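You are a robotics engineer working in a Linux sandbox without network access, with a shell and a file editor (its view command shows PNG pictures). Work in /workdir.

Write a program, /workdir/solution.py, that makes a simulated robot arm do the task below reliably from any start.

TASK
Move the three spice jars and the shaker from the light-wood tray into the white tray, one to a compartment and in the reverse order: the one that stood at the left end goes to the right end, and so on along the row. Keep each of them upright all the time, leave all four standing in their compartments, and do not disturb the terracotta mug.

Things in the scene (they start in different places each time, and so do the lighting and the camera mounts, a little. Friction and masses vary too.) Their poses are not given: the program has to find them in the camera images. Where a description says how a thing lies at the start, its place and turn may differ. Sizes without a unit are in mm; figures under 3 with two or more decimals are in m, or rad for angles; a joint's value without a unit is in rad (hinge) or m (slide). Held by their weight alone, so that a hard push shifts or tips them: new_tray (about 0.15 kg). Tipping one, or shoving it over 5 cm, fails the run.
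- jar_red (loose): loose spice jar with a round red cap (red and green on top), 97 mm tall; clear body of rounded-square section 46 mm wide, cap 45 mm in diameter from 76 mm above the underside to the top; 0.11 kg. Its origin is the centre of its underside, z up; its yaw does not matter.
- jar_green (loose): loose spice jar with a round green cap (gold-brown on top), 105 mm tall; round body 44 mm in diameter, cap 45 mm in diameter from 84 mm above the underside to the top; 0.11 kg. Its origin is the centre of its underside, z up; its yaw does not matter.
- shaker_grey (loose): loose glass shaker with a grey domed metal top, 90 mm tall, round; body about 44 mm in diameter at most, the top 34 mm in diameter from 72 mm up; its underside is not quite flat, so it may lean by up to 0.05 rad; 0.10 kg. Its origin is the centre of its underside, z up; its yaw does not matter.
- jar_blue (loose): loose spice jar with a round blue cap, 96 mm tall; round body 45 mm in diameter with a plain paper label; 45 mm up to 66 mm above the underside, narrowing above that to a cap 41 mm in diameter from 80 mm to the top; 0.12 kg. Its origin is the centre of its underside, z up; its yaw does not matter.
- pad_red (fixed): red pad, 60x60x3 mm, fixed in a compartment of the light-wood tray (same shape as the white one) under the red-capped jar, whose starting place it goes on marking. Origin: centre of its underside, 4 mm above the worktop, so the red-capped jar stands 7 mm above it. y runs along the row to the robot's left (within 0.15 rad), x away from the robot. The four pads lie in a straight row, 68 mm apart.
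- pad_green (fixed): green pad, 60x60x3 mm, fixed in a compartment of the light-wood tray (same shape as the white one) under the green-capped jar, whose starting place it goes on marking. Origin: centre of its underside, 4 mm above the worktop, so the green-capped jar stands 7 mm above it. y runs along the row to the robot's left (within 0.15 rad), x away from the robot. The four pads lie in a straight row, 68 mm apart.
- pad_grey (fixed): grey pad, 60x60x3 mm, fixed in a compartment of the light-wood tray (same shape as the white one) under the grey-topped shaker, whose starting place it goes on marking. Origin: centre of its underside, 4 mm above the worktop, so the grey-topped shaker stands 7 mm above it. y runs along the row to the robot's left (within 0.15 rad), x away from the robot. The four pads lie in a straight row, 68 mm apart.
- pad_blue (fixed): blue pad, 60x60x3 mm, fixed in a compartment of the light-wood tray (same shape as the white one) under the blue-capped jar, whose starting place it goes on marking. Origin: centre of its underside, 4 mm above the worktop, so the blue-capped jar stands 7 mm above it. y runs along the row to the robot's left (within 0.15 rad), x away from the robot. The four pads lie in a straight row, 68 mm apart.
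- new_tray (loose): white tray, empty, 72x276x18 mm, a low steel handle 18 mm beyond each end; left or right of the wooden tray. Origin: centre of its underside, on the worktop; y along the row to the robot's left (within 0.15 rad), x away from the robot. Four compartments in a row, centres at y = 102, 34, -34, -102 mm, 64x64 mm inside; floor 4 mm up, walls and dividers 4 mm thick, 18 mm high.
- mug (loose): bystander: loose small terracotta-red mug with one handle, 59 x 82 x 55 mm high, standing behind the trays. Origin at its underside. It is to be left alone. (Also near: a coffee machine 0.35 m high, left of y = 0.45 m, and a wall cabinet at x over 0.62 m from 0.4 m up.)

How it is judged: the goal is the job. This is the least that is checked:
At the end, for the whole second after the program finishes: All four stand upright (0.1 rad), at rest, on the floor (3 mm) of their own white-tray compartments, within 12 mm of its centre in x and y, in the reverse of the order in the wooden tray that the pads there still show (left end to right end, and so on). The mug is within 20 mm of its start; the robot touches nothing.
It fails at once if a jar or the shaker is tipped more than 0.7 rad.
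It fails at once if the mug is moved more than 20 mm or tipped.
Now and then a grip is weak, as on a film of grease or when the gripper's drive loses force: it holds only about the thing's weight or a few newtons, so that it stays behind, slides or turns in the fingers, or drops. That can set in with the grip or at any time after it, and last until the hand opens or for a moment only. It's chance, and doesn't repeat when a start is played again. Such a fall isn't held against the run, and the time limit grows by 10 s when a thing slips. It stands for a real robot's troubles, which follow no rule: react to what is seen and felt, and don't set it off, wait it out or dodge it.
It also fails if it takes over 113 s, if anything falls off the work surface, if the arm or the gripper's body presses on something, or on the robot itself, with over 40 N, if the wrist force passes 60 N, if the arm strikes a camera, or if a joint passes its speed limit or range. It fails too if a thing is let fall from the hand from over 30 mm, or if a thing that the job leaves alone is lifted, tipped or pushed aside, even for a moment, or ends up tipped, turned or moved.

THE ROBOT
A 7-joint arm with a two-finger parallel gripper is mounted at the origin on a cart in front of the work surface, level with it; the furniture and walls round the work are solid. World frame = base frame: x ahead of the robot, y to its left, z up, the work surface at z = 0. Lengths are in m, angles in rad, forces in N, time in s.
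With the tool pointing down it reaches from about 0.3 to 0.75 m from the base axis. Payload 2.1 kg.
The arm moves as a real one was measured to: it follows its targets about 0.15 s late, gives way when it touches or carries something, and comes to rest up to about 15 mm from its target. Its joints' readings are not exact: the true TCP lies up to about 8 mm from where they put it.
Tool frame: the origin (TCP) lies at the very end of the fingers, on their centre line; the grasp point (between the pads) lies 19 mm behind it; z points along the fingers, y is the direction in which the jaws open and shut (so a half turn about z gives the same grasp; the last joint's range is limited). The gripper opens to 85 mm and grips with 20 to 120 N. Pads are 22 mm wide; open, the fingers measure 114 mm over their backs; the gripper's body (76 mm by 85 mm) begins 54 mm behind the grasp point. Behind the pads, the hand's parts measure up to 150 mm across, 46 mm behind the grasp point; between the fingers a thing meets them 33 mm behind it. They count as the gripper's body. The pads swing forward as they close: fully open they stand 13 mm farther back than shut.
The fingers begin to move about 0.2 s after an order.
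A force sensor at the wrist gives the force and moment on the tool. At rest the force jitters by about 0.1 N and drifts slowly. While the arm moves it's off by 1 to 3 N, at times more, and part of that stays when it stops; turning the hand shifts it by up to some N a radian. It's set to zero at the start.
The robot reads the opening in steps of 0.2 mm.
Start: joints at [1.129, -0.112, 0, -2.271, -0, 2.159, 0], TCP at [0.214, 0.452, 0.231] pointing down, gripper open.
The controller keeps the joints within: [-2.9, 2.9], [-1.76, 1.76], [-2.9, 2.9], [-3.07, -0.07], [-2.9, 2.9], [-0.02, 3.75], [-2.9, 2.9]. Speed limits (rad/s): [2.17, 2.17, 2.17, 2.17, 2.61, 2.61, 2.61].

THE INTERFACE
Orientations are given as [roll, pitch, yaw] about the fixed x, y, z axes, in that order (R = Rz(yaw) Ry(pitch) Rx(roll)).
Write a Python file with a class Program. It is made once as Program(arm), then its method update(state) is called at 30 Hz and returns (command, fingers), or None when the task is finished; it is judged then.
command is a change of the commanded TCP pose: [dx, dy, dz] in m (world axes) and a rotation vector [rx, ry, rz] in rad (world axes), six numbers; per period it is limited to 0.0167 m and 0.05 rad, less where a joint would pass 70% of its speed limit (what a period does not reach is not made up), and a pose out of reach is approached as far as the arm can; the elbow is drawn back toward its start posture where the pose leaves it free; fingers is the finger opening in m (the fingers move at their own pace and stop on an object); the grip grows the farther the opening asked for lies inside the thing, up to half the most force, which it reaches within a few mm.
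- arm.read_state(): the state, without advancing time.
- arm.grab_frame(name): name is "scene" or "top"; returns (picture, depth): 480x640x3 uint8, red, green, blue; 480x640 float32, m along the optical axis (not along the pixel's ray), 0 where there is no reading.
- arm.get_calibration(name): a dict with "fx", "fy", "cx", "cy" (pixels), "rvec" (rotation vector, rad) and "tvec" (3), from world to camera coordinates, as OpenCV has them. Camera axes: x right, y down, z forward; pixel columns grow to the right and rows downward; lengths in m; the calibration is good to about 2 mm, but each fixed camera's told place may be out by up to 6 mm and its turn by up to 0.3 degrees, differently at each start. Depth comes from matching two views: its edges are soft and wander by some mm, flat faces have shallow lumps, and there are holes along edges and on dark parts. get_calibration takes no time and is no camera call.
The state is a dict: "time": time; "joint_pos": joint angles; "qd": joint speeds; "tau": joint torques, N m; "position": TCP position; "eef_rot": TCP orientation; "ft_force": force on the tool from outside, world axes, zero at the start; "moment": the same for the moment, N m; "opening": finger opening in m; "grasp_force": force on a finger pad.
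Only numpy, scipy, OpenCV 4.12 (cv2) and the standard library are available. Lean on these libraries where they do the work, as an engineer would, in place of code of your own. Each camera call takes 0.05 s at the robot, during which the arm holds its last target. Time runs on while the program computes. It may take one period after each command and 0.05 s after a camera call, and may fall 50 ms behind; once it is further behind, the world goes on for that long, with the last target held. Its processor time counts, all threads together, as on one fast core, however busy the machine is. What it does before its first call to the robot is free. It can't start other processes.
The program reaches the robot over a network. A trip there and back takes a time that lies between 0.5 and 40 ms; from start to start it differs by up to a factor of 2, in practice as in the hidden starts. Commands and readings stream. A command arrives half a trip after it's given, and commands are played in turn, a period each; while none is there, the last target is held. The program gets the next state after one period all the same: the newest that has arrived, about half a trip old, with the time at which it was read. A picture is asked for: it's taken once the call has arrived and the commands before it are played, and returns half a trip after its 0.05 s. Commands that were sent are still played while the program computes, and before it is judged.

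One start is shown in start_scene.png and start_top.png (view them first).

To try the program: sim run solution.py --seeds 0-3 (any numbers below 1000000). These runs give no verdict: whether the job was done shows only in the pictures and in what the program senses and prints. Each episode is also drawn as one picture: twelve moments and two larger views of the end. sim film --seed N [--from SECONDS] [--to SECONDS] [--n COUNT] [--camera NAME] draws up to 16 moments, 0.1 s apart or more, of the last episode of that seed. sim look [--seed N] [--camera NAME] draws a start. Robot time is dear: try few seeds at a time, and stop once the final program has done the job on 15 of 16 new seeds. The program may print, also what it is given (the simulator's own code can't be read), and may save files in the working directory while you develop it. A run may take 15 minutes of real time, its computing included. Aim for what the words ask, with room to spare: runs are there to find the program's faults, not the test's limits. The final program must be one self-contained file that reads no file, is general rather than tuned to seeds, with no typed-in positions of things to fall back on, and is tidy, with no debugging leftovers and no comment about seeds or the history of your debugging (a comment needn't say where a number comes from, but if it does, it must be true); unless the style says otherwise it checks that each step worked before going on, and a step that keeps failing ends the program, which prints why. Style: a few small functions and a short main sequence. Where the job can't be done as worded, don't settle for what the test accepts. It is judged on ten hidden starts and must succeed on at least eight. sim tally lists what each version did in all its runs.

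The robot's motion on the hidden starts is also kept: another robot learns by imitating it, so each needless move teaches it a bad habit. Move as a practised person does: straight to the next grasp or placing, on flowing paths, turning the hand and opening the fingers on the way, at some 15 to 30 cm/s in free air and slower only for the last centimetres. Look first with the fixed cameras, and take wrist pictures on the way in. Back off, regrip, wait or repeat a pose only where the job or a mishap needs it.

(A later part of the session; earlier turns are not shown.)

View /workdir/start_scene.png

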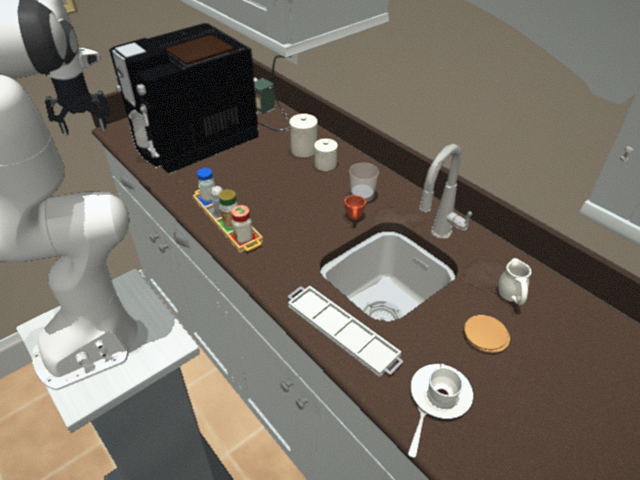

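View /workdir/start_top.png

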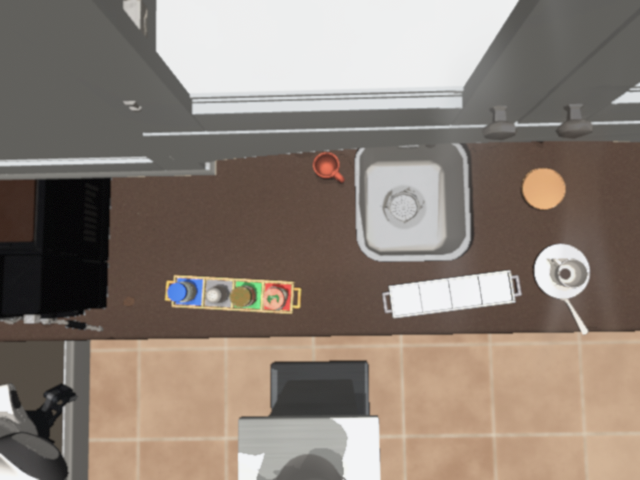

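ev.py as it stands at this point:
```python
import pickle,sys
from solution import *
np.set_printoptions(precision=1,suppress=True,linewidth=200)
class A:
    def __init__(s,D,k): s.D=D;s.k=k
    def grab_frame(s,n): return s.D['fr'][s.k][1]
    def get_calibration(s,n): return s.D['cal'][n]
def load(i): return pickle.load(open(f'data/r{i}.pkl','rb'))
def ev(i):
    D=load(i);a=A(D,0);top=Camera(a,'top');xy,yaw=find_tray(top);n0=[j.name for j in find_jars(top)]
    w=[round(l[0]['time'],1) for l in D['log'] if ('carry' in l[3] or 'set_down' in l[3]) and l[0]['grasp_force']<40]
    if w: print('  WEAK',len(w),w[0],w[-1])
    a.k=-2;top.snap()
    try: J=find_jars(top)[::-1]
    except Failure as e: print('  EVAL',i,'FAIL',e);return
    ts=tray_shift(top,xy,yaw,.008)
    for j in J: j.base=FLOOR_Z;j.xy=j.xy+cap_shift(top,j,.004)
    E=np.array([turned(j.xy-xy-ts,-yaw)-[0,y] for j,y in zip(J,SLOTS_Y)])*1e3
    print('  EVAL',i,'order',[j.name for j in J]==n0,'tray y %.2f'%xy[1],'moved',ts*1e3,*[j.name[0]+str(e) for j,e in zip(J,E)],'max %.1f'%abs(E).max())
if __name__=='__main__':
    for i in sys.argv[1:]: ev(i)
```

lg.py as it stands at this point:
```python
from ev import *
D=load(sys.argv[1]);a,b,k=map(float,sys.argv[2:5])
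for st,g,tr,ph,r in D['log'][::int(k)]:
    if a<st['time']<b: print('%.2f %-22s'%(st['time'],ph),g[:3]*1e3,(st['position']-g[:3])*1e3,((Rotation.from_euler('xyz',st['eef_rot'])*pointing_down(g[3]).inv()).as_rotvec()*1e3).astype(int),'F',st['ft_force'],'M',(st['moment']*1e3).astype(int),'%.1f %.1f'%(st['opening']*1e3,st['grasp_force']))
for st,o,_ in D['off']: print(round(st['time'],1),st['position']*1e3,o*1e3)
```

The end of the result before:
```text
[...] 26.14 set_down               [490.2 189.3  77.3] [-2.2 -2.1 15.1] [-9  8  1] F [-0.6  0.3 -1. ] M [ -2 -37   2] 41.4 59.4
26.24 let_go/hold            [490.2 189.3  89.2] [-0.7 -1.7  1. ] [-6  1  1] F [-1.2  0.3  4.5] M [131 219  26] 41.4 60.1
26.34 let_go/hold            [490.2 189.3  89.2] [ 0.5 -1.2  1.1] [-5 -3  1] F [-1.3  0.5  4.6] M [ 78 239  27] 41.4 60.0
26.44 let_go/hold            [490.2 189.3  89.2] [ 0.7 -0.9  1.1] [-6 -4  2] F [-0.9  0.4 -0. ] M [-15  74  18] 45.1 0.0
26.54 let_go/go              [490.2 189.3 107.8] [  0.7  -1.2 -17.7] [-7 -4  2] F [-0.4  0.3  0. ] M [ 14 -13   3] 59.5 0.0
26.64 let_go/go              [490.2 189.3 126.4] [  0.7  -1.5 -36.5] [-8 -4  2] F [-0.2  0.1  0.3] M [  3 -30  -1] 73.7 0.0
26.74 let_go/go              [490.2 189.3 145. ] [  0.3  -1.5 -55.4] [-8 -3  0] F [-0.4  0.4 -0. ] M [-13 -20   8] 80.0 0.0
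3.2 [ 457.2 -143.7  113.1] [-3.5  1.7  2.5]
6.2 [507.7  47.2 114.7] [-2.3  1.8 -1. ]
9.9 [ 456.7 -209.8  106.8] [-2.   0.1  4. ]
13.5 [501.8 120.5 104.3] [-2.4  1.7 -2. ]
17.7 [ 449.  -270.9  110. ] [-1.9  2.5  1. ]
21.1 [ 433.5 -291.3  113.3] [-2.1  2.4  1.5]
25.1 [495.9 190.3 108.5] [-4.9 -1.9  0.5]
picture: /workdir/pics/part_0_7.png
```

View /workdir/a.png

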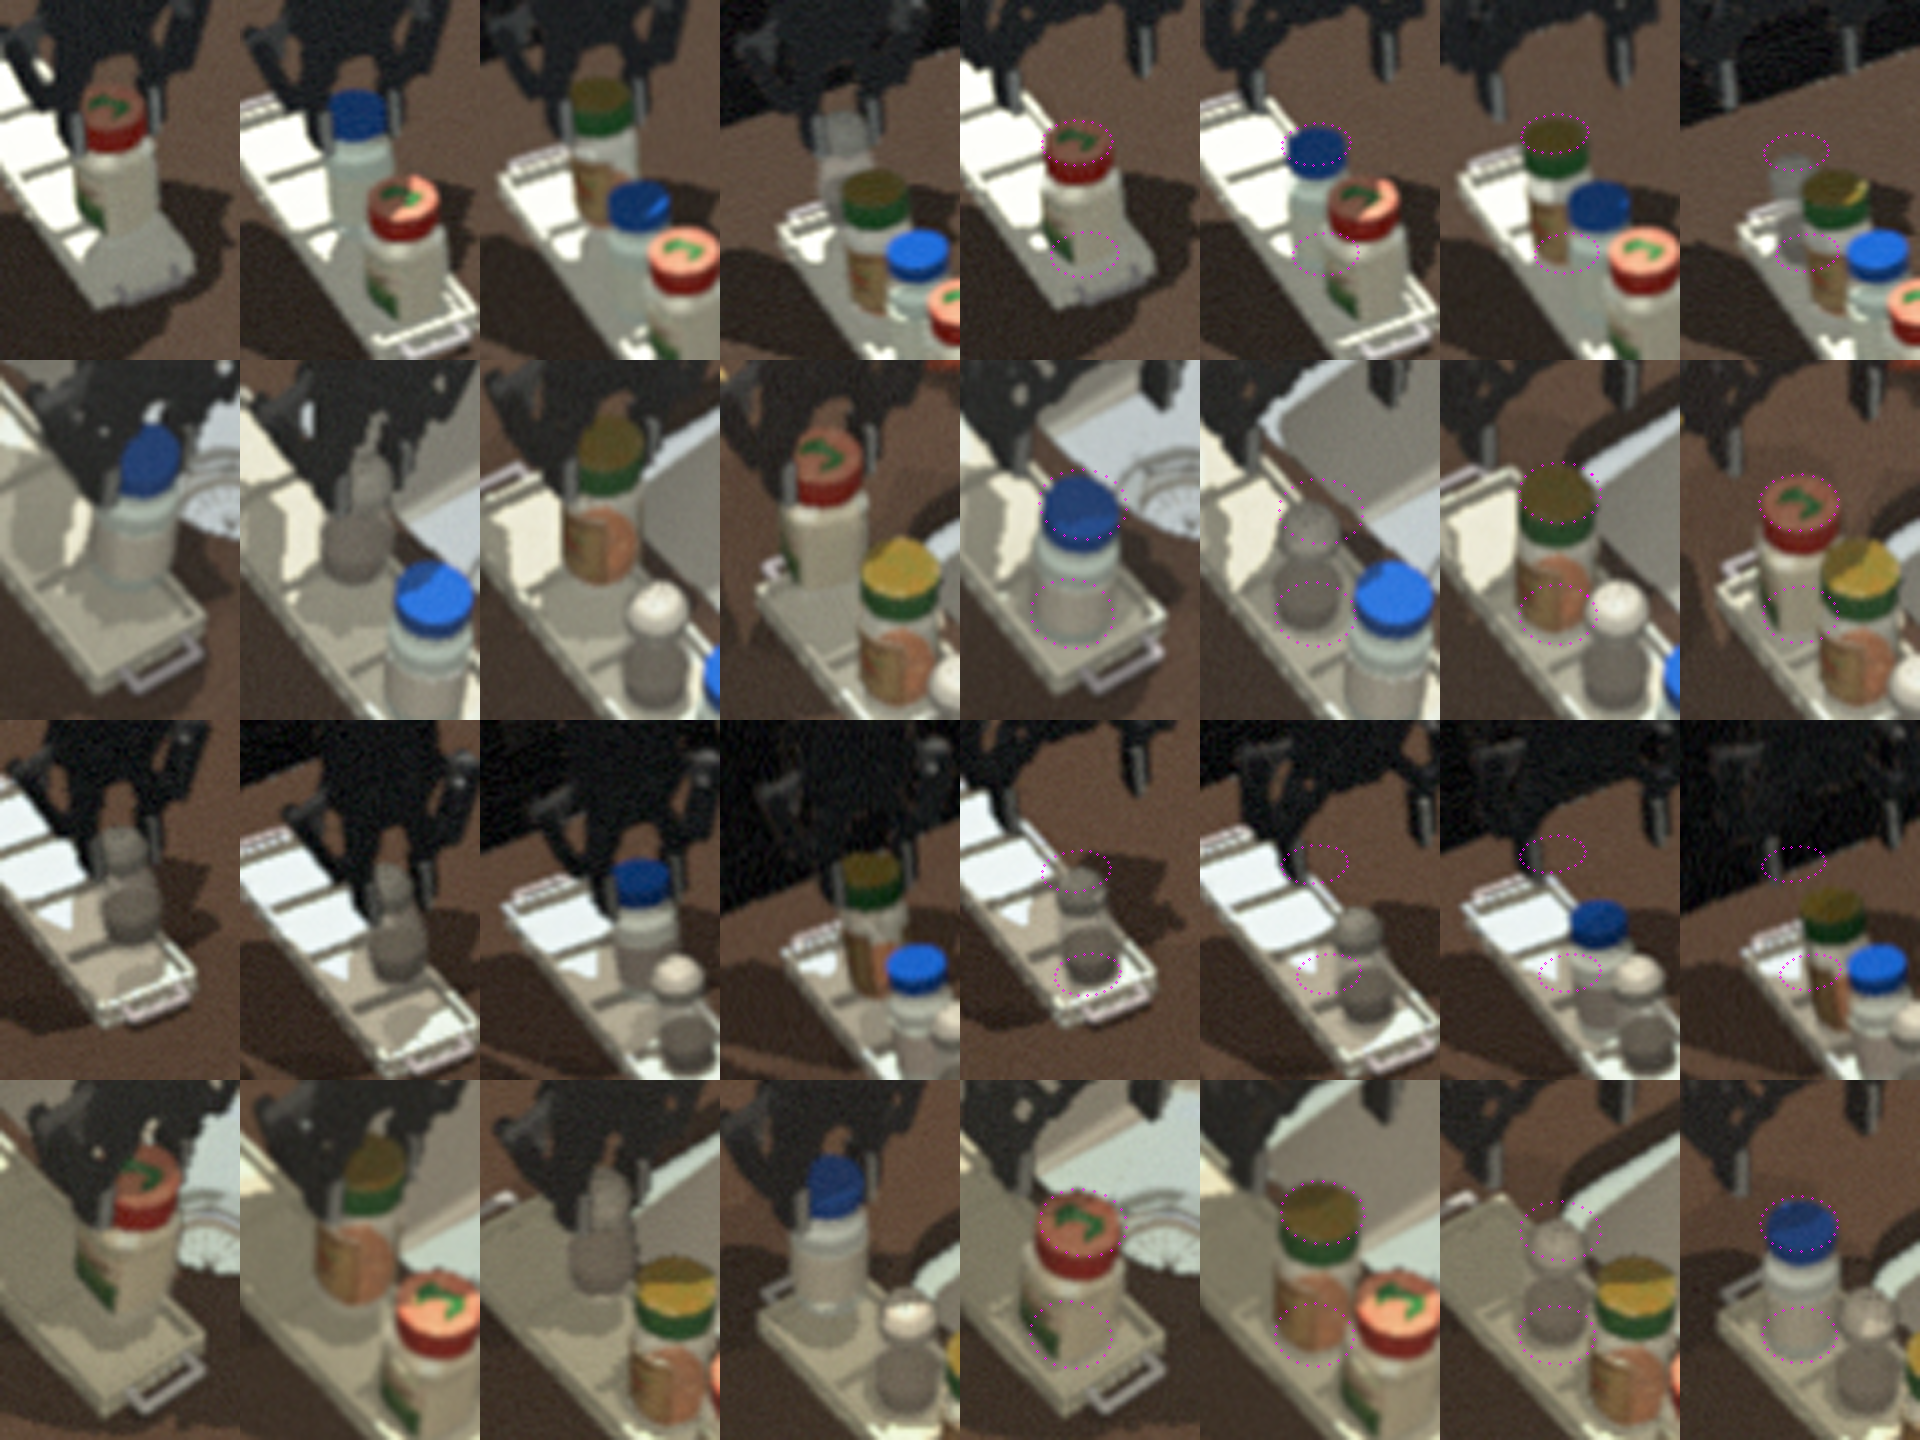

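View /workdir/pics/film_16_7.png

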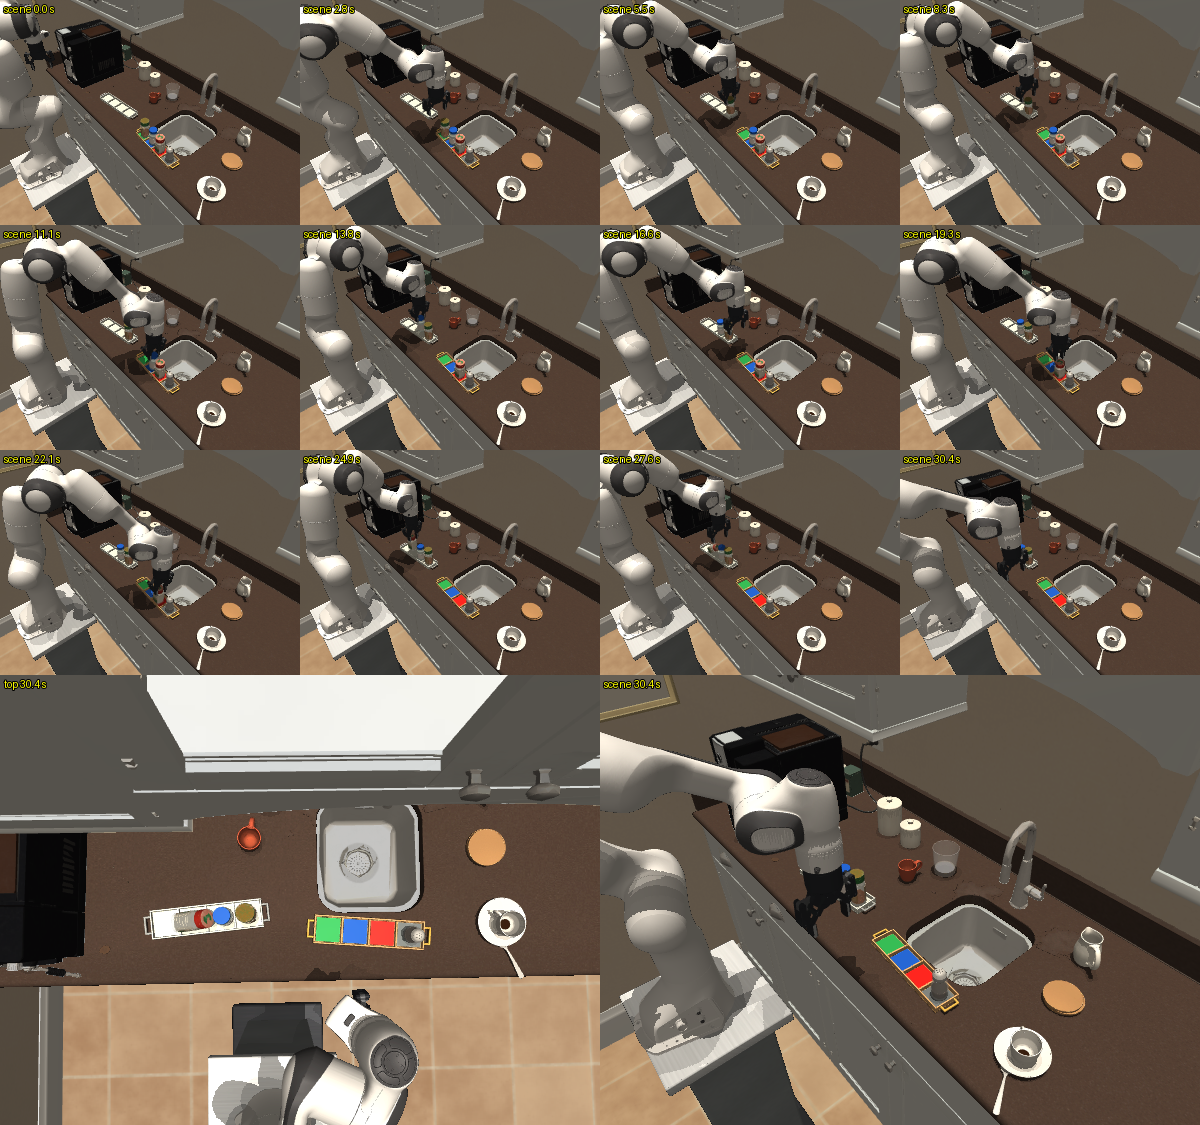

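```bash
cd /workdir; cat > sh.py <<'E'
from ev import *
def patch(c,xy,z,circ):
    uv=c.project(np.r_[xy,z]);im=cv2.resize(cv2.getRectSubPix(c.picture[...,::-1].astype('u1'),(48,48),tuple(map(float,uv))),None,fx=6,fy=6,interpolation=cv2.INTER_CUBIC)
    an=np.linspace(0,6.28,24)
    for p0,z,r in circ:
        for p in c.project(np.c_[p0[0]+r*np.cos(an),p0[1]+r*np.sin(an),an*0+z]): cv2.circle(im,tuple(((p-uv)*6+143.5).astype(int).tolist()),1,(255,0,255))
    return im
cols=[];prof={n:np.zeros((480,300,3),'u1') for n in KINDS}
for s in (1,2,3,4,5,6,8):
    D=load(s);a=A(D,0);top=Camera(a,'top');xy,yaw=find_tray(top);J=find_jars(top);i=[j.name for j in J].index('shaker');j=J[i]
    c=[patch(top,j.xy,.05,[(j.xy,.09,.0135),(j.xy,.027,.021)])]
    a.k=1;sc=Camera(a,'scene');p=D['jars'][i][1];c.append(patch(sc,p,.06,[(p,.082,.016),(p,.027,.021)]))
    P=sc.cloud().reshape(-1,3)
    for n,p in D['jars']:
        r=length(P[:,:2]-p)
        for rr,z in zip(r[r<.035],P[r<.035,2]): cv2.circle(prof[n],(int(rr*8000),int(479-(z-.007)*4000)),0,(255,255,255))
    a.k=-2;top.snap();j=[j for j in find_jars(top) if j.name=='shaker'][0];sl=xy+turned([0,SLOTS_Y[i]],yaw)
    c.append(patch(top,sl,.05,[(j.xy,.09,.0135),(sl,.024,.021)]));cols.append(np.vstack(c))
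I=np.hstack(cols);Q=np.hstack(list(prof.values()));Q[::40]=60;Q[:,160::300]=90
cv2.imwrite('a.png',np.vstack([I,np.pad(Q,((0,0),(0,I.shape[1]-1200),(0,0)))]))
E
python3 sh.py
```

View /workdir/a.png

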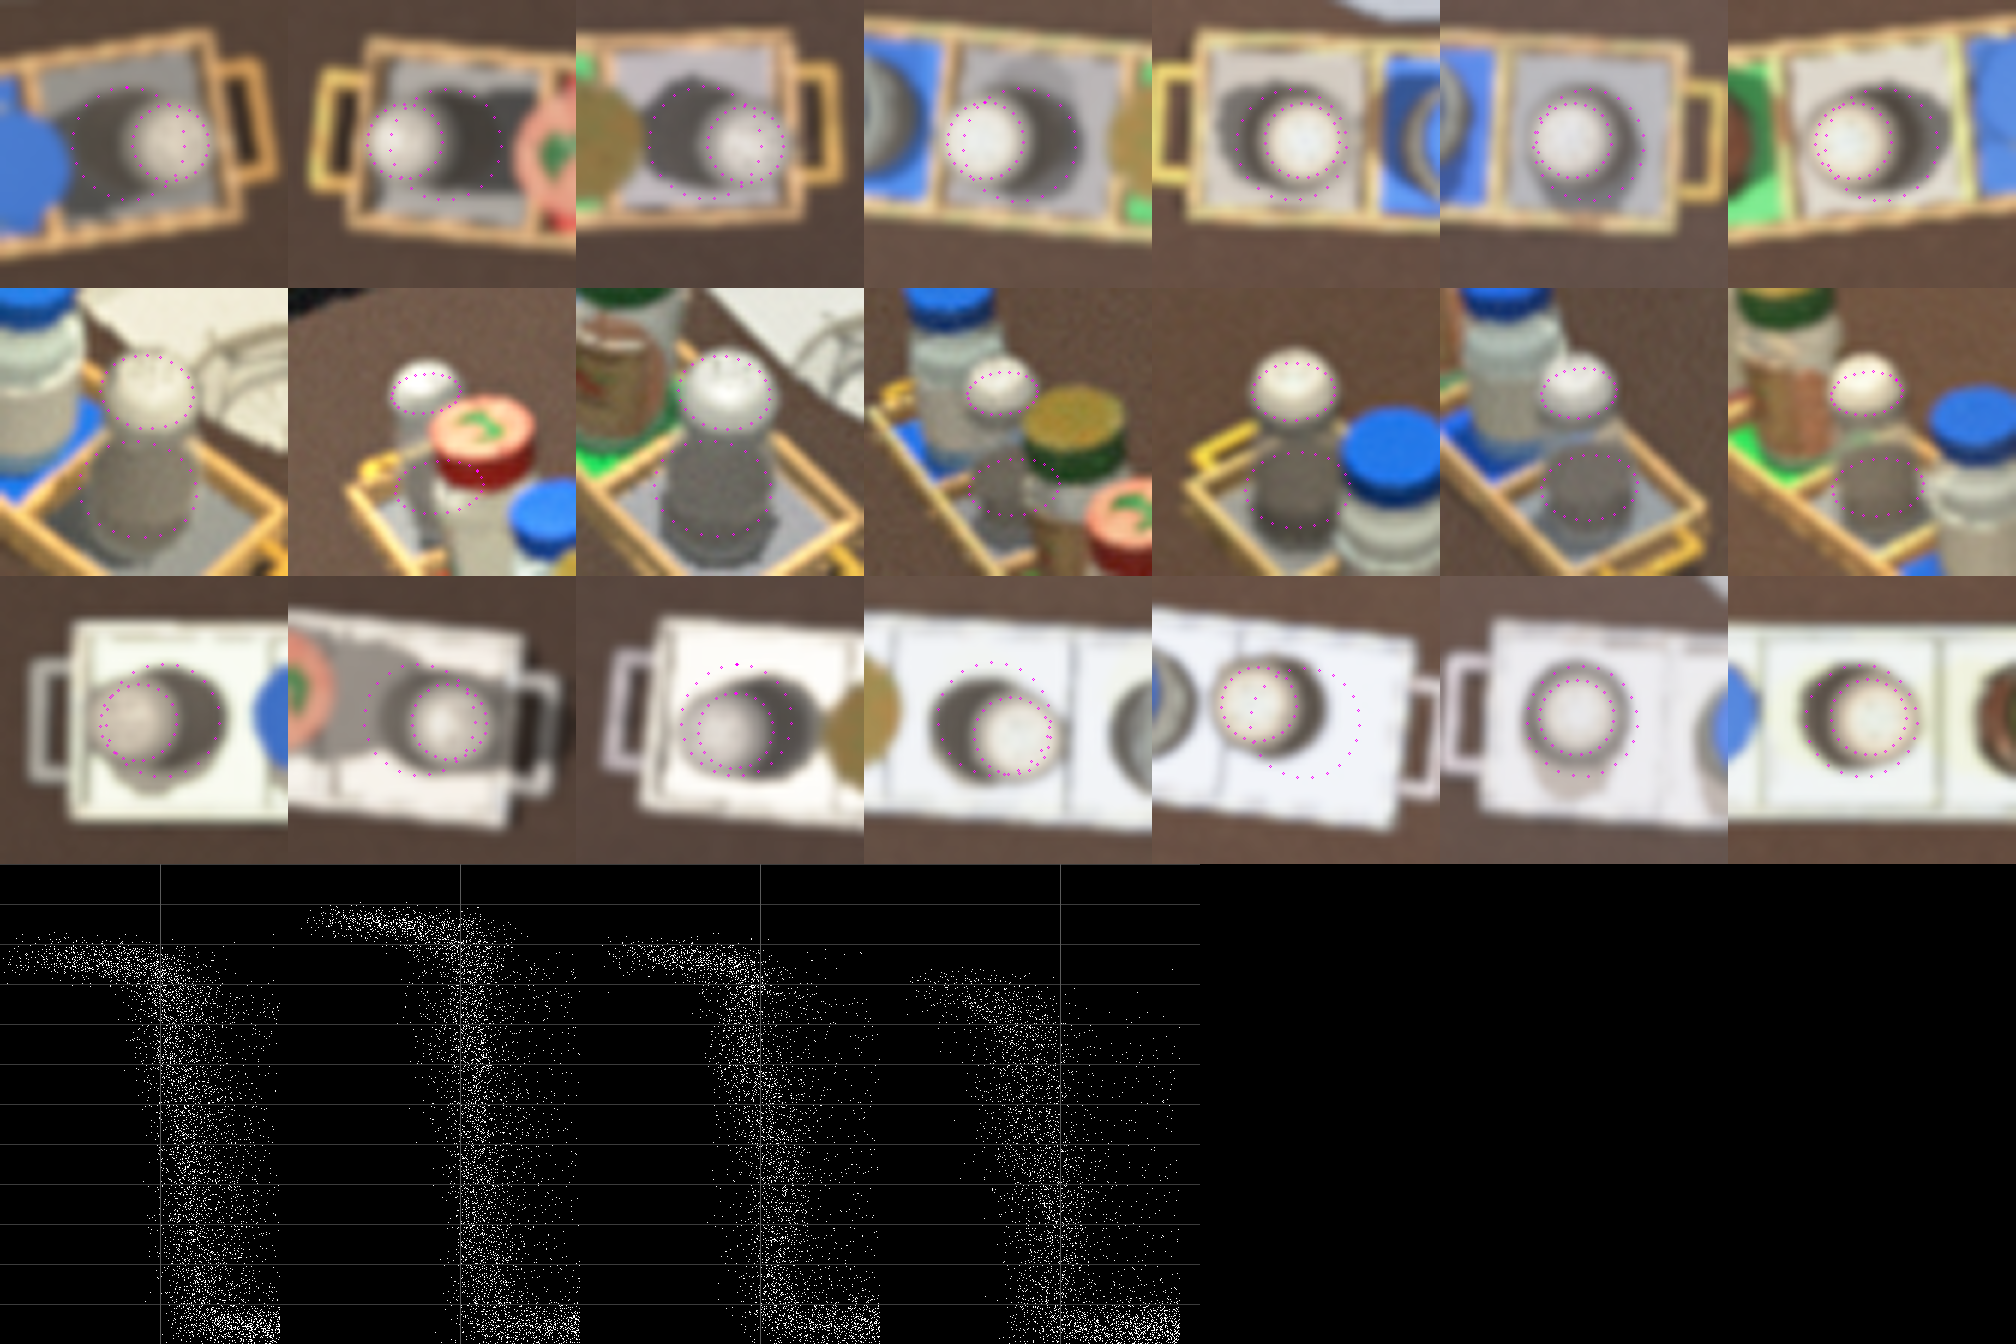

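```bash
cd /workdir; cat > cy.py <<'E'
from ev import *
RAD={'red jar':.0235,'green jar':.022,'blue jar':.021,'shaker':.0185}
def fit(sc,n,xy,base,others,lean=0):
    h=KINDS[n][0];P=sc.cloud(np.r_[xy,base+h/2],40).reshape(-1,3)
    P=P[(P[:,2]>max(base+.008,.028))&(P[:,2]<base+h-(.028 if base>.01 else .012))&(length(P[:,:2]-xy)<.042)]
    P=P[cKDTree(others).query(P[:,:2])[0]>.035]
    v=xy-sc.origin[:2];v/=length(v);P=P[(P[:,:2]-xy)@v<.012]
    dz=P[:,2:]-base-h/2
    f=least_squares(lambda x:np.r_[length(P[:,:2]-x[:2]-dz*x[2:]*lean)-RAD[n]],[*xy,0,0],loss='cauchy',f_scale=.003,x_scale=[1,1,30,30])
    return f.x[:2],f.x[2:],len(P)
A0=[];A1=[];A2=[];Ln=[]
for s in (1,2,3,4,6,8):
    D=load(s);a=A(D,0);top=Camera(a,'top');xy,yaw=find_tray(top);a.k=-2;top.snap();J=find_jars(top)[::-1];ts=tray_shift(top,xy,yaw,.008)
    for j in J: j.base=FLOOR_Z;j.xy=j.xy+cap_shift(top,j,.004)
    fin=np.array([j.xy-xy-ts+D['slots'].mean(0) for j in J]);ini=np.array([p for n,p in D['jars']])
    a.k=1;sc=Camera(a,'scene');H=[x for x in D['off'] if x[0]['opening']<.06]
    for i,(n,p) in enumerate(D['jars']):
        a.k=1;sc.snap();e0=fit(sc,n,p+.003,.007,np.delete(ini,i,0))[0]-p
        st,o,k=H[i];oth=np.vstack([fin[:i],ini[i+1:]]);a.k=k+1;sc.snap();e1=fit(sc,n,D['slots'][i],.004,oth)[0]-fin[i]
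        a.k=k;sc.snap();b=st['position'][2]-KINDS[n][0]+KINDS[n][2];c,_,m=fit(sc,n,st['position'][:2]+o[:2],b,oth);ln=fit(sc,n,c,b,oth,1)[1];Ln.append(ln)
        rel=next(l[0] for l in D['log'] if l[0]['time']>st['time'] and l[4][1]>.07)
        mid=lambda st:(st['position']+.035*Rotation.from_euler('xyz',st['eef_rot']).as_matrix()[:,2])[:2]
        e2=c-mid(st)+mid(rel)-fin[i]
        print(s,n[0],'init',e0*1e3,'placed',e1*1e3,'heldpred',e2*1e3,m,'inhand',(c-mid(st)-o[:2])*1e3,'lean',ln*100,'actual',(fin[i]-D['slots'][i])*1e3)
        if n!='shaker':A0.append(e0);A1.append(e1);A2.append(e2)
for x in(A0,A1,A2,Ln):print(np.mean(x,0)*1e3,np.std(x,0)*1e3)
E
python3 cy.py
```

```text
1 g init [ 1.2 -1.5] placed [ 1.8 -1.3] heldpred [ 0.2 -0.4] 282 inhand [-1.2  0.6] lean [-4.6 -6.1] actual [-1.5  1.3]
1 r init [ 0.7 -4.5] placed [-1.  -7.3] heldpred [-1.4 -7.3] 179 inhand [ -0.5 -10. ] lean [-2.9 -8. ] actual [-0.5 -2. ]
1 b init [ 3.6 -2. ] placed [ 1.7 -1.6] heldpred [-2.2 -0.2] 170 inhand [-0.1 -2.3] lean [ 5.5 12.8] actual [ 0.7 -4.5]
1 s init [ 2.7 -2.5] placed [ 5.7 -1.2] heldpred [ 7.4 -0.3] 124 inhand [ 3.3 -6.3] lean [ 3.  -6.2] actual [-1.8 -8.2]
2 s init [  0.5 -10.6] placed [2.6 0.1] heldpred [1.4 0. ] 256 inhand [-0.3 -2.6] lean [0.7 1.8] actual [-2. -2.]
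2 r init [-0.5 -2.1] placed [0.4 2.2] heldpred [0.5 1.6] 328 inhand [1.8 1.1] lean [-7.3 -0.4] actual [ 2.9 -1.7]
2 b init [ 0.3 -4.2] placed [-0.1 -1.6] heldpred [ 0.1 -1.9] 246 inhand [-1.6 -5.3] lean [-5.8  5. ] actual [ 1.3 -2.6]
2 g init [0.1 2.2] placed [ 1.7 -0.4] heldpred [2.1 2.9] 287 inhand [0.5 0.1] lean [-14.7  -1.2] actual [-0.1 -3.2]
3 r init [-0.9  0.8] placed [-1.7  1.6] heldpred [-2.1  1.5] 336 inhand [-0.6  1.9] lean [-5.4 -0.1] actual [2.5 0.1]
3 b init [ 2.1 -0.3] placed [-2.8  0.5] heldpred [-2.7  0. ] 178 inhand [-2.7 -2.7] lean [ 5.1 11.8] actual [ 0.3 -2.6]
3 g init [-0.8  0.4] placed [-0.   1.8] heldpred [1.  2.8] 191 inhand [-0.3 -6.1] lean [-7.5  9.2] actual [-1.2 -5.5]
3 s init [ 0.1 -1.7] placed [-0.1  4.2] heldpred [-0.2 -1. ] 77 inhand [ -4.  -16.5] lean [  4.6 -38.4] actual [ -4.7 -15.3]
4 b init [-1.1 -0.7] placed [-0.8 -0.7] heldpred [-0.7  1.7] 308 inhand [-0.7  0.2] lean [-2.   1.3] actual [-1.6 -0. ]
4 s init [ 4.7 -2.1] placed [-0.1 -4. ] heldpred [ 2.1 -2.2] 296 inhand [-2.4  3.8] lean [9.9 8.7] actual [-5.3  5.3]
4 g init [ 1.  -0.9] placed [-1.7 -1.9] heldpred [-2.6 -3.2] 391 inhand [-3.  -0.1] lean [4.6 5. ] actual [-1.  2.]
4 r init [-1.4 -0.7] placed [-2.  -0.8] heldpred [-2.5 -0.5] 347 inhand [-0.4 -2.4] lean [2.5 0.9] actual [ 2.4 -1.9]
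6 r init [ 2.  -7.3] placed [-1.2  2.7] heldpred [-1.   4.6] 388 inhand [-2.5 -1.2] lean [12.7 -0.5] actual [-2.1 -5.3]
6 g init [-1.  -3.2] placed [ 0.5 -2.9] heldpred [-1.7 -0.5] 353 inhand [-1.8  2.8] lean [-8.1  3.6] actual [-0.2  2.5]
6 b init [-1.7  0.2] placed [ 4.7 -2.2] heldpred [ 0.2 -1.3] 281 inhand [0.7 0.9] lean [-11.3  11.4] actual [-0.5  1.7]
6 s init [3.7 2. ] placed [1.8 2.7] heldpred [0.9 3.1] 233 inhand [-1.7  5. ] lean [-10.9   6.5] actual [0.1 1.7]
8 r init [ 1.2 -3. ] placed [-0.3 -1.9] heldpred [-1.2  0.4] 364 inhand [-0.7  0.6] lean [-5.6 -0.7] actual [-1.7  2.4]
8 g init [ 0.2 -2.6] placed [ 0.6 -4.2] heldpred [-3.  -2.4] 361 inhand [-2.  -0.8] lean [-9.2  0.2] actual [0.7 3.1]
8 s init [2.8 3.9] placed [ 1.  -4.8] heldpred [-0.5 -5.3] 289 inhand [-0.2  1. ] lean [ 0.8 12.3] actual [0.1 6.3]
8 b init [ 1.5 -2.1] placed [ 0.1 -1.3] heldpred [-1.7 -3. ] 285 inhand [-2.5 -1.3] lean [-3.8 -1.7] actual [0.8 0.6]
[ 0.4 -1.7] [1.4 2.2]
[-0.  -1.1] [1.7 2.3]
[-1.  -0.3] [1.4 2.7]
[-20.7  11.3] [ 68.8 100.8]
```

```bash
cd /workdir; for a in "6 4.1 7 5" "6 12.1 12.9 1" "5 26.6 27 1" "4 15.3 15.6 1"; do python3 lg.py $a | grep ' F ' | sed 's/M \[[^]]*\]//'; echo; done; python3 lg.py 8 1.6 10.3 3 | sed 's/M \[[^]]*\]//'
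```

```text
4.25 carry                  [391.3  89.4 116.6] [ 13.2 106.3  -2.4] [-16  17   2] F [-1.2  2.  -1.2]  44.7 16.6
4.42 carry                  [388.6  42.8 116.6] [  8.5 102.9   0.8] [-6  8  0] F [-2.1  0.9 -1. ]  44.7 15.4
4.58 carry                  [396.3  -3.2 116.6] [ -4. 102.   3.] [3 1 0] F [-1.4 -0.5  0.1]  44.7 15.4
4.75 carry                  [404.8 -49.1 116.6] [-16.7 104.3   2.9] [ 6 -3  1] F [-1.4 -0.  -0.2]  44.7 15.4
4.92 carry                  [413.3 -94.9 116.6] [-24.3 106.3   2.8] [ 9 -5  2] F [ 0.2  0.5 -0.8]  44.7 15.4
5.08 carry                  [ 421.8 -140.8  116.6] [-30.9 110.1   3. ] [15 -8  2] F [-0.6 -0.  -1.1]  44.7 15.4
5.25 carry                  [ 430.3 -186.7  116.6] [-32.1 112.1   4.2] [ 10 -13   5] F [-1.7  0.6 -1.3]  44.7 15.4
5.42 carry                  [ 438.8 -232.6  116.6] [-31.3 111.8   2.9] [  1 -12   0] F [-0.6 -0.3 -1.3]  44.7 15.4
5.58 carry                  [ 445.7 -270.   116.6] [-26.2 103.2   1.5] [ -1 -15  -6] F [-0.1 -0.3  0.1]  44.7 15.4
5.75 carry                  [ 450.2 -294.3  116.6] [-19.5  81.3   0.2] [ -7 -15  -5] F [-1.9  0.5 -0.3]  44.7 15.4
5.92 carry/go               [ 451.2 -299.4  114.7] [-11.6  44.6   1.3] [-10  -4  -3] F [-1.  -0.7 -0.5]  44.7 15.4
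6.08 carry/go               [ 451.2 -299.4  110. ] [-3.9 16.6  4.1] [-9  6  0] F [-1.2 -1.2  1.1]  44.7 15.4
6.25 carry/go               [ 451.2 -299.4  105.2] [1.9 5.1 5.5] [-5 12  4] F [-0.7 -0.1 -0.1]  44.7 15.4
6.42 carry/go               [ 451.2 -299.4  100.5] [5.8 2.5 9.5] [-2  7  5] F [-0.9  0.1 -0.5]  44.7 15.4
6.63 settle/hold            [ 448.1 -301.8   99. ] [7.5 3.1 9.5] [3 6 3] F [-1.  -0.3 -1. ]  44.7 15.4
6.80 settle/hold            [ 448.1 -301.8   99. ] [6.  2.6 6.8] [8 8 1] F [-0.5  0.5 -0.3]  44.7 15.4
6.97 settle/hold            [ 448.1 -301.8   99. ] [3.5 0.8 1.9] [9 7 0] F [-0.7  0.1 -0.4]  44.7 15.4

12.13 carry/go               [470.9 180.  104.2] [  3.    1.  -18.9] [-2  0  1] F [-1.5  0.1  3.5]  43.4 61.4
12.17 carry/go               [470.9 180.  107.4] [  3.    1.  -22.2] [-2  0  1] F [-0.5  0.4  3.3]  43.4 61.5
12.20 carry/go               [470.9 180.  110.7] [  3.    0.9 -25.5] [-2  0  1] F [-1.3  0.3  4. ]  43.4 61.6
12.23 carry/go               [470.9 180.  114. ] [  3.    0.9 -28.8] [-3  0  1] F [-0.6  0.4  1.1]  44.1 31.7
12.27 carry/go               [470.9 180.  117.3] [  2.6   0.6 -32.4] [-3  0  1] F [-0.9  0.2  2. ]  44.5 15.7
12.30 carry/go               [470.9 180.  120.5] [  2.2   0.3 -35.9] [-4  1  1] F [-0.5  0.1  1.6]  44.5 12.9
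12.33 carry                  [467.7 179.1 120.5] [  5.1   0.9 -36. ] [-4  1  1] F [-0.8  0.1  1. ]  44.5 12.3
12.37 carry                  [464.2 178.1 120.5] [  8.4   1.6 -35.9] [-4  1  0] F [-0.6 -0.4 -0.4]  44.5 11.9
12.40 carry                  [460.4 177.1 120.5] [ 11.9   2.4 -35.3] [-4  2  0] F [-1.4 -0.  -1. ]  44.5 11.7
12.43 carry                  [456.4 176.  120.5] [ 15.7   3.4 -34.2] [-5  2  0] F [-0.7  0.1 -1.5]  44.5 11.4
12.47 carry                  [452.1 174.4 120.5] [ 19.8   4.9 -32.5] [-5  2  0] F [-0.5  0.3 -1.7]  44.5 11.0
12.50 carry                  [447.5 172.4 120.5] [ 24.2   6.8 -30.1] [-6  2 -1] F [-0.5  0.2 -1.7]  44.5 10.5
12.53 carry                  [442.5 170.4 120.5] [ 29.    8.9 -27.1] [-6  2 -2] F [-1.   0.1 -1.2]  44.5 9.7
12.57 carry                  [437.5 167.5 120.5] [ 33.9  11.8 -23.6] [-6  1 -2] F [-0.8  0.5 -1.3]  44.5 8.4
12.60 carry                  [432.4 163.7 120.5] [ 38.6  15.6 -19.8] [-6  0 -2] F [-0.4 -0.9 -0.8]  44.5 6.9
12.63 carry                  [427.  159.5 120.5] [ 43.6  19.8 -15.9] [-6  0 -3] F [ 0.2 -0.4 -0. ]  44.5 7.8
12.67 carry                  [422.2 153.8 120.5] [ 47.5  25.4 -12.2] [-6  0 -2] F [-0.8 -0.1 -0. ]  44.1 10.6
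12.70 carry                  [417.4 147.4 120.5] [51.1 31.6 -8.9] [-5  0 -2] F [-1.   0.3  0.1]  43.2 11.4
12.73 carry                  [413.4 139.7 120.5] [53.8 39.1 -6.1] [-4 -2 -2] F [-1.1  0.1  0.7]  38.2 0.0
12.77 let_go/hold            [442.  168.4 120.5] [23.3 10.1 -3.8] [-2 -4 -3] F [-0.2 -0.1  0.9]  32.9 0.0
12.80 let_go/hold            [442.  168.4 120.5] [20.7  9.4 -2.2] [-1 -5 -3] F [-1.   0.8  0.8]  29.4 0.0
12.83 let_go/hold            [442.  168.4 120.5] [17.4  8.3 -1. ] [-1 -5 -2] F [-0.9  1.1  0.4]  29.0 0.0
12.87 let_go/hold            [442.  168.4 120.5] [13.5  6.7 -0.3] [-1 -4 -2] F [-2.4  0.9  0.5]  29.0 0.0

26.61 carry                  [432.   90.9 120.6] [   4.2 -109.3    1.7] [-9 -4 11] F [-0.1  0.5 -1.3]  43.4 61.1
26.64 carry                  [431.4 100.2 120.6] [   4.1 -109.5    1.7] [-9 -5 11] F [ 0.2 -0.2 -1.6]  43.4 61.1
26.68 carry                  [430.9 109.5 120.6] [   4.2 -109.7    1.7] [-8 -6 11] F [-0.6 -0.1 -0.2]  43.4 61.1
26.71 carry                  [430.4 118.7 120.7] [   4.2 -110.     1.7] [-8 -6 11] F [-0.6 -1.  -1. ]  43.4 61.1
26.74 carry                  [429.8 128.  120.7] [   4.2 -110.1    1.7] [-7 -7 11] F [-0.3 -1.  -1.4]  44.3 25.0
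26.77 carry                  [429.3 137.3 120.7] [   4.3 -110.3    1.6] [-7 -7 11] F [-0.8 -0.7 -1. ]  44.5 11.9
26.81 carry                  [429.8 146.6 120.8] [   3.2 -110.5    1.5] [-6 -7 11] F [-0.8 -1.1 -1.2]  44.7 8.8
26.84 carry                  [430.5 156.  120.8] [   1.7 -110.7    1.4] [-6 -7 11] F [ 0.5 -0.4 -0.7]  44.7 8.4
26.88 carry                  [431.1 165.3 120.8] [  -0.1 -111.     1.3] [-5 -8 12] F [ 0.1 -0.1 -0.4]  43.4 45.7
26.91 carry                  [431.8 174.6 120.9] [  -2.  -111.3    1.2] [-5 -7 12] F [ 0.4 -0.1 -0.6]  43.0 64.2
26.94 carry                  [432.5 183.9 120.9] [  -4.1 -111.6    1.1] [-5 -7 12] F [ 0.5 -0.8 -1. ]  43.0 64.2
26.98 carry                  [433.2 193.2 120.9] [  -6.4 -112.     1. ] [-5 -7 13] F [ 0.2 -0.6 -1. ]  43.0 64.2

15.31 carry                  [ 416.3 -104.2  109.3] [ -9.8 107.3   4. ] [  9 -11  -2] F [ 2.1 -0.1 -1.8]  31.1 59.2
15.34 carry                  [ 416.9 -113.5  109.4] [-10.3 107.7   3.9] [  9 -12  -2] F [ 2.1 -0.5 -1. ]  31.1 58.5
15.38 carry                  [ 417.5 -122.8  109.4] [-11.2 108.2   3.8] [  8 -12  -2] F [ 1.4 -0.5 -1.4]  31.1 58.1
15.41 carry                  [ 418.1 -132.2  109.5] [-12.3 108.7   3.6] [  8 -12  -2] F [ 1.1 -0.8 -0.9]  31.9 31.8
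15.44 carry                  [ 418.7 -141.5  109.5] [-13.5 109.2   3.4] [  7 -12  -2] F [ 0.3  0.3 -0.3]  32.7 11.9
15.47 carry                  [ 419.3 -150.9  109.6] [-14.6 109.9   3.3] [  7 -12  -2] F [ 0.   0.1 -1.8]  31.7 38.9
15.51 carry                  [ 419.9 -160.2  109.6] [-15.7 110.6   3.1] [  7 -11  -2] F [ 0.1  0.1 -1.8]  30.9 59.4
15.54 carry                  [ 420.5 -169.6  109.7] [-16.6 111.3   2.9] [  6 -12  -2] F [-0.1 -1.1 -1.6]  30.9 59.4
15.57 carry                  [ 421.1 -178.9  109.7] [-17.1 112.    2.8] [  6 -12  -3] F [-0.1  0.  -1.2]  30.9 59.4

1.62 guarded                [448.  312.  115.4] [-32.1   1.8  38.3] [ 16 -11 -67] F [ 2.1 -0.2 -0. ]  80.0 0.0
1.72 guarded                [448.  312.  107.2] [-11.7   0.1  33.4] [  4  -5 -27] F [ 2.8 -0.5 -0.4]  80.0 0.0
1.82 guarded                [448.  312.   98.9] [-1.7  0.2 28.5] [-7  1 -4] F [ 2.5 -0.3  0.4]  80.0 0.0
1.92 guarded                [448.  312.   90.7] [-0.3  2.9 25.9] [-15   6   7] F [ 2.8  0.3 -0.9]  80.0 0.0
2.07 guarded                [448.1 308.6  80.6] [-1.5  9.1 26.3] [-16   8  14] F [ 0.8  0.2 -0.3]  80.0 0.0
2.17 guarded                [448.1 308.6  80.6] [-0.2  8.6 22.8] [-14   8  13] F [ 1.8 -0.2  0. ]  80.0 0.0
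2.27 guarded                [448.1 308.6  80.6] [ 1.2  7.2 18.9] [-10   7  11] F [1.7 0.3 0. ]  80.0 0.0
2.37 guarded                [448.1 308.6  80.6] [ 1.3  4.7 12.3] [-7  7  8] F [1.9 0.1 0.3]  80.0 0.0
2.47 grip/hold              [448.1 308.6  80.6] [1. 2. 5.] [-6  5  5] F [ 1.3 -0.6 -0.7]  80.0 0.0
2.57 grip/hold              [448.1 308.6  80.6] [1.  0.6 0.4] [-4  3  3] F [ 1.1 -0.5 -1. ]  80.0 0.0
2.67 grip/hold              [448.1 308.6  80.6] [ 1.3  0.8 -0.4] [-1  1  2] F [ 1.2 -0.7 -0.2]  72.1 0.0
2.77 grip/hold              [448.1 308.6  80.6] [ 1.6  1.6 -0.3] [1 0 3] F [ 1.  -0.4  0.2]  57.9 0.0
2.87 carry/go               [448.1 308.6  83.8] [ 1.9  2.3 -3.3] [3 0 3] F [ 1.  -1.1  1.2]  43.4 61.8
2.97 carry/go               [448.1 308.6  93.6] [  1.7   2.5 -12.6] [5 0 2] F [ 1.6 -0.3 -1.8]  43.4 61.2
3.07 carry/go               [448.1 308.6 103.5] [  1.1   2.4 -22.8] [6 1 2] F [ 1.6 -0.2  2.3]  43.4 61.6
3.17 carry/go               [448.1 308.6 113.3] [  1.1   2.3 -32.6] [7 2 1] F [2.1 0.  1.9]  43.4 61.6
3.27 carry                  [441.7 305.9 116.6] [  6.8   4.  -35.6] [4 2 6] F [ 1.3 -0.2 -2.2]  43.4 61.3
3.37 carry                  [429.9 301.  116.6] [ 17.5   7.8 -32.2] [1 5 9] F [ 1.1 -0.  -3.1]  43.4 61.3
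3.47 carry                  [416.1 292.9 116.6] [ 30.9  15.6 -22.9] [1 4 8] F [ 0.5  0.1 -1.9]  43.4 61.3
3.57 carry                  [401.8 278.2 116.6] [ 43.7  30.  -11.3] [2 3 9] F [ 1.6  0.3 -0.9]  43.4 61.3
3.67 carry                  [390.9 254.8 116.6] [50.9 52.1 -3. ] [ 5 -1 12] F [ 2.8  0.4 -0. ]  43.4 61.3
3.77 carry                  [387.8 227.  116.6] [44.8 74.9  0.1] [ 2  0 14] F [ 1.8  0.1 -0.4]  43.4 61.3
3.87 carry                  [385.3 199.1 116.6] [33.1 92.2 -0.6] [-6  9 17] F [ 2.8  0.5 -1.3]  43.4 61.3
3.97 carry                  [382.8 171.2 116.6] [ 21.8 102.8  -2.2] [-13  16  21] F [ 0.8  1.8 -2.3]  43.4 61.3
4.07 carry                  [385.1 143.4 116.6] [  9.9 106.8  -2.7] [-17  16  21] F [ 0.4  2.2 -1.5]  43.4 61.3
4.17 carry                  [387.9 115.5 116.6] [  2.1 105.5  -1.7] [-14  13  22] F [ 0.7 -0.3 -2. ]  43.4 61.3
4.27 carry                  [390.7  87.7 116.6] [ -3.  102.7   0.2] [-8  9 21] F [ 1.1 -0.7 -2.1]  43.4 61.3
4.37 carry                  [393.5  59.8 116.6] [ -7.5 101.9   1.9] [-1  4 20] F [ 0.3  0.5 -1.5]  43.4 61.3
4.47 carry                  [396.3  31.9 116.6] [-11.1 103.1   3.1] [ 3  0 21] F [ 0.2 -1.4 -1.1]  43.4 61.3
4.57 carry                  [399.1   4.1 116.6] [-13.1 104.7   3.5] [ 7 -3 22] F [ 1.2 -0.2 -0.9]  43.4 61.3
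4.67 carry                  [401.9 -23.8 116.6] [-13.8 105.9   3.4] [ 9 -5 22] F [ 1.2  1.1 -0.5]  43.4 61.3
4.77 carry                  [404.8 -51.6 116.6] [-14.2 106.7   2.8] [ 8 -5 22] F [ 1.2  0.1 -1.7]  43.4 61.3
4.87 carry                  [407.6 -79.5 116.6] [-14.8 107.8   1.9] [ 7 -4 22] F [2.3 0.3 0.3]  43.4 61.3
4.97 carry                  [ 410.4 -107.4  116.6] [-17.  109.3   1.1] [ 8 -2 23] F [ 0.4 -0.3 -1.2]  43.4 61.3
5.07 carry                  [ 413.2 -135.2  116.6] [-20.2 111.3   0.6] [10 -2 23] F [ 0.1  0.2 -2.2]  43.4 61.3
5.17 carry                  [ 416.  -163.1  116.6] [-22.1 113.1   1.2] [12 -5 23] F [ 0.9 -0.5 -1.6]  43.4 61.3
5.27 carry                  [ 418.8 -190.9  116.6] [-22.3 113.8   2.1] [10 -9 25] F [ 0.4  1.  -2. ]  43.4 61.3
5.37 carry                  [ 421.6 -218.8  116.6] [-21.8 113.    2.7] [  2 -11  27] F [ 0.4 -0.4 -2. ]  43.4 61.3
5.47 carry                  [ 424.4 -246.6  116.6] [-20.7 112.9   2.9] [  0 -12  21] F [ 1.2  0.1 -2.2]  43.4 61.3
5.57 carry                  [ 427.2 -274.5  116.6] [-19.  113.2   2.6] [  0 -15  16] F [ 0.5  0.3 -1.2]  43.4 61.3
5.67 carry                  [ 430.1 -302.4  116.6] [-17.  113.1   2. ] [ -2 -17  14] F [-0.3 -1.  -2.7]  43.4 61.3
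5.77 carry                  [ 432.5 -326.6  116.6] [-15.4 109.3   1.3] [ -4 -16  13] F [ 1.   0.  -2.2]  43.4 61.3
5.87 carry                  [ 434.4 -345.2  116.6] [-13.4 100.1   1. ] [ -6 -12  13] F [ 0.6  0.2 -1.4]  43.4 61.3
5.97 carry                  [ 435.8 -359.5  116.6] [-11.4  86.1   0.9] [-8 -6 12] F [ 1.3 -1.4 -1.8]  43.4 61.3
6.07 carry                  [ 436.7 -367.9  116.6] [-9.3 67.1  0.7] [-10   0  10] F [-0.1 -1.2 -1.6]  43.4 61.3
6.17 carry/go               [ 436.7 -367.9  114.7] [-6.2 43.8  1.7] [-10   4   8] F [ 1.5 -0.5 -1.3]  43.4 61.3
6.27 carry/go               [ 436.7 -367.9  111.8] [-3.  25.9  2.7] [-7 10  6] F [ 0.3 -0.4 -1.2]  43.4 61.3
6.37 carry/go               [ 436.7 -367.9  109. ] [-0.1 13.4  3.3] [-4 14  5] F [ 1.7 -0.8 -1.8]  43.4 61.3
6.47 carry/go               [ 436.7 -367.9  106.2] [2.1 6.2 4.2] [-1 15  4] F [ 0.9 -0.7 -1.1]  43.4 61.3
6.57 carry/go               [ 436.7 -367.9  103.3] [4.2 3.1 6. ] [ 0 12  4] F [ 1.2 -0.6 -1.8]  43.4 61.3
6.67 carry/go               [ 436.7 -367.9  100.5] [5.9 2.  9.3] [1 8 4] F [ 1.3 -0.4 -1.1]  43.4 61.3
6.82 settle/hold            [ 433.3 -367.9   97.5] [ 8.9  1.2 11.4] [7 4 1] F [ 0.9 -0.2 -1.5]  43.4 61.3
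6.92 settle/hold            [ 433.3 -367.9   97.5] [ 8.1  0.8 10.6] [10  3  0] F [ 1.  -0.2 -1.2]  43.4 61.3
7.02 settle/hold            [ 433.3 -367.9   97.5] [7.9 0.6 9.2] [13  2 -1] F [ 1.1  0.2 -1.2]  43.4 61.3
7.12 settle/hold            [ 433.3 -367.9   97.5] [6.9 0.4 6.1] [13  0 -2] F [ 1.1  0.5 -1.1]  43.4 61.3
7.22 settle/hold            [ 433.3 -367.9   97.5] [5.  0.5 2.2] [13 -1 -4] F [ 0.2 -0.2 -1.8]  43.4 61.3
7.32 settle/hold            [ 433.3 -367.9   97.5] [ 3.6  0.5 -0.5] [13 -4 -6] F [ 1.  -0.3 -2.2]  43.4 61.3
7.42 settle/hold            [ 433.3 -367.9   97.5] [ 3.2 -0.1 -1.7] [11 -5 -4] F [ 0.5 -0.4 -1.5]  43.4 61.3
7.52 settle/hold            [ 433.3 -367.9   97.5] [ 3.1 -0.7 -2.2] [ 8 -5  1] F [ 1.1 -0.2 -1. ]  43.4 61.3
7.62 settle/hold            [ 433.3 -367.9   97.5] [ 3.  -1.3 -2.5] [ 5 -3  7] F [ 0.9 -0.1 -1. ]  43.4 61.3
7.72 settle/hold            [ 433.3 -367.9   97.5] [ 2.7 -1.8 -2.9] [ 3 -2 12] F [ 0.8  0.3 -1.2]  43.4 61.3
7.82 set_down               [ 433.3 -367.9   96.3] [ 2.2 -1.9 -1.7] [ 2  0 16] F [ 1.1 -0.1 -1.1]  43.4 61.3
7.92 set_down               [ 433.3 -367.9   92.8] [ 1.7 -1.6  2.3] [ 2  0 20] F [ 1.  -0.4 -1.5]  43.4 61.3
8.02 set_down               [ 433.3 -367.9   89.3] [ 1.1 -1.2  6.7] [ 2 -1 20] F [ 1.  -0.1 -0.9]  43.4 61.3
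8.12 set_down               [ 433.3 -367.9   85.8] [ 0.5 -0.5 10.8] [ 2 -1 18] F [ 0.5 -0.4 -0.9]  43.4 61.3
8.22 set_down               [ 433.3 -367.9   82.3] [ 0.   0.3 13.5] [ 2 -1 13] F [ 0.7 -0.7 -0.9]  43.4 61.3
8.32 set_down               [ 433.3 -367.9   78.8] [-0.7  1.2 15. ] [ 2 -1  9] F [ 0.9  0.1 -1. ]  43.4 61.3
8.42 set_down               [ 433.3 -367.9   75.3] [-1.7  2.3 16.2] [ 1 -2  5] F [ 1.1  0.  -1.6]  43.4 61.3
8.52 set_down               [ 433.3 -367.9   71.8] [-2.4  3.  17.4] [ 1 -3  2] F [ 0.6  0.1 -1.3]  43.4 61.3
8.62 set_down               [ 433.3 -367.9   68.3] [-2.7  3.1 18.1] [ 0 -4  0] F [ 0.9 -0.2 -0.5]  43.4 61.3
8.72 set_down               [ 433.3 -367.9   64.8] [-2.6  2.7 17.6] [ 0 -4  0] F [ 1.5 -0.  -1.2]  43.4 61.3
8.82 let_go/hold            [ 433.3 -367.9   76.7] [-2.3  2.2  1. ] [-1 -3 -1] F [-2.2  5.5 25.4]  43.4 64.4
8.92 let_go/hold            [ 433.3 -367.9   76.7] [-0.9  1.4  1.3] [-4 -6 -1] F [0.2 1.7 5.8]  43.4 62.0
9.02 let_go/hold            [ 433.3 -367.9   76.7] [-0.8  1.   1.4] [-5 -6 -1] F [1.2 0.3 1.8]  43.4 61.5
9.12 let_go/go              [ 433.3 -367.9   90.3] [ -1.    0.9 -12.5] [-5 -5 -1] F [ 1.1 -0.2 -0. ]  56.6 0.0
9.22 let_go/go              [ 433.3 -367.9  110.8] [ -1.2   0.9 -33.2] [-4 -5 -1] F [ 1.  -0.3 -0.1]  71.0 0.0
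9.32 let_go/go              [ 433.3 -367.9  131.3] [ -1.4   0.8 -53.9] [-5 -4  0] F [ 1.2 -0.1  0.3]  80.0 0.0
9.42 let_go/go              [ 433.6 -358.8  145. ] [ -2.6  -9.  -67.2] [-9  1  0] F [ 0.4  0.3 -1.5]  80.0 0.0
9.52 let_go/go              [ 434.7 -331.6  145. ] [ -2.8 -37.5 -60.6] [-11   7  -8] F [-0.2  0.9 -2.4]  80.0 0.0
9.62 let_go/go              [ 435.7 -304.3  145. ] [ -0.7 -66.3 -42.9] [-10   7 -15] F [ 1.2 -1.  -0.6]  80.0 0.0
9.72 let_go/go              [ 436.7 -277.1  145. ] [  0.4 -90.6 -20.3] [ -6   4 -17] F [ 0.3 -1.9  2. ]  80.0 0.0
9.88 guarded                [ 437.8 -249.2  144.8] [  3.5 -95.3   2.6] [  0  -2 -19] F [ 1.4 -0.8  2.1]  80.0 0.0
9.97 guarded                [ 438.9 -221.   144.4] [   2.8 -102.8    4.9] [  4   2 -23] F [ 0.7 -0.9  0.6]  80.0 0.0
10.07 guarded                [ 440.  -192.8  144. ] [   0.1 -109.6    2.6] [  9  12 -29] F [-0.3 -1.3  0.1]  80.0 0.0
10.18 guarded                [ 441.1 -164.7  143.7] [  -0.7 -112.    -0.6] [ 12  18 -32] F [ 0.1 -0.6  0.2]  80.0 0.0
10.28 guarded                [ 442.1 -136.5  143.3] [  -0.4 -111.4   -2.3] [ 10  19 -32] F [1.6 0.9 0.5]  80.0 0.0
2.0 [446.4 317.1 109.7] [-0.1  3.3  1.4]
6.8 [ 442.7 -366.4  109.5] [3.3 3.4 1.5]
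12.3 [459.7 232.5 116.9] [-2.5  5.8  2.5]
16.6 [ 441.6 -297.1  115.1] [1.5 6.3 0. ]
21.0 [456.9 160.7 100.1] [1.2 4.3 2. ]
24.8 [ 445.3 -230.8  102.8] [1.5 5.4 1. ]
28.6 [467.2  93.8 106.9] [-1.5  5.7  3. ]
31.8 [ 440.8 -160.1  107.2] [2.2 4.3 2. ]
```

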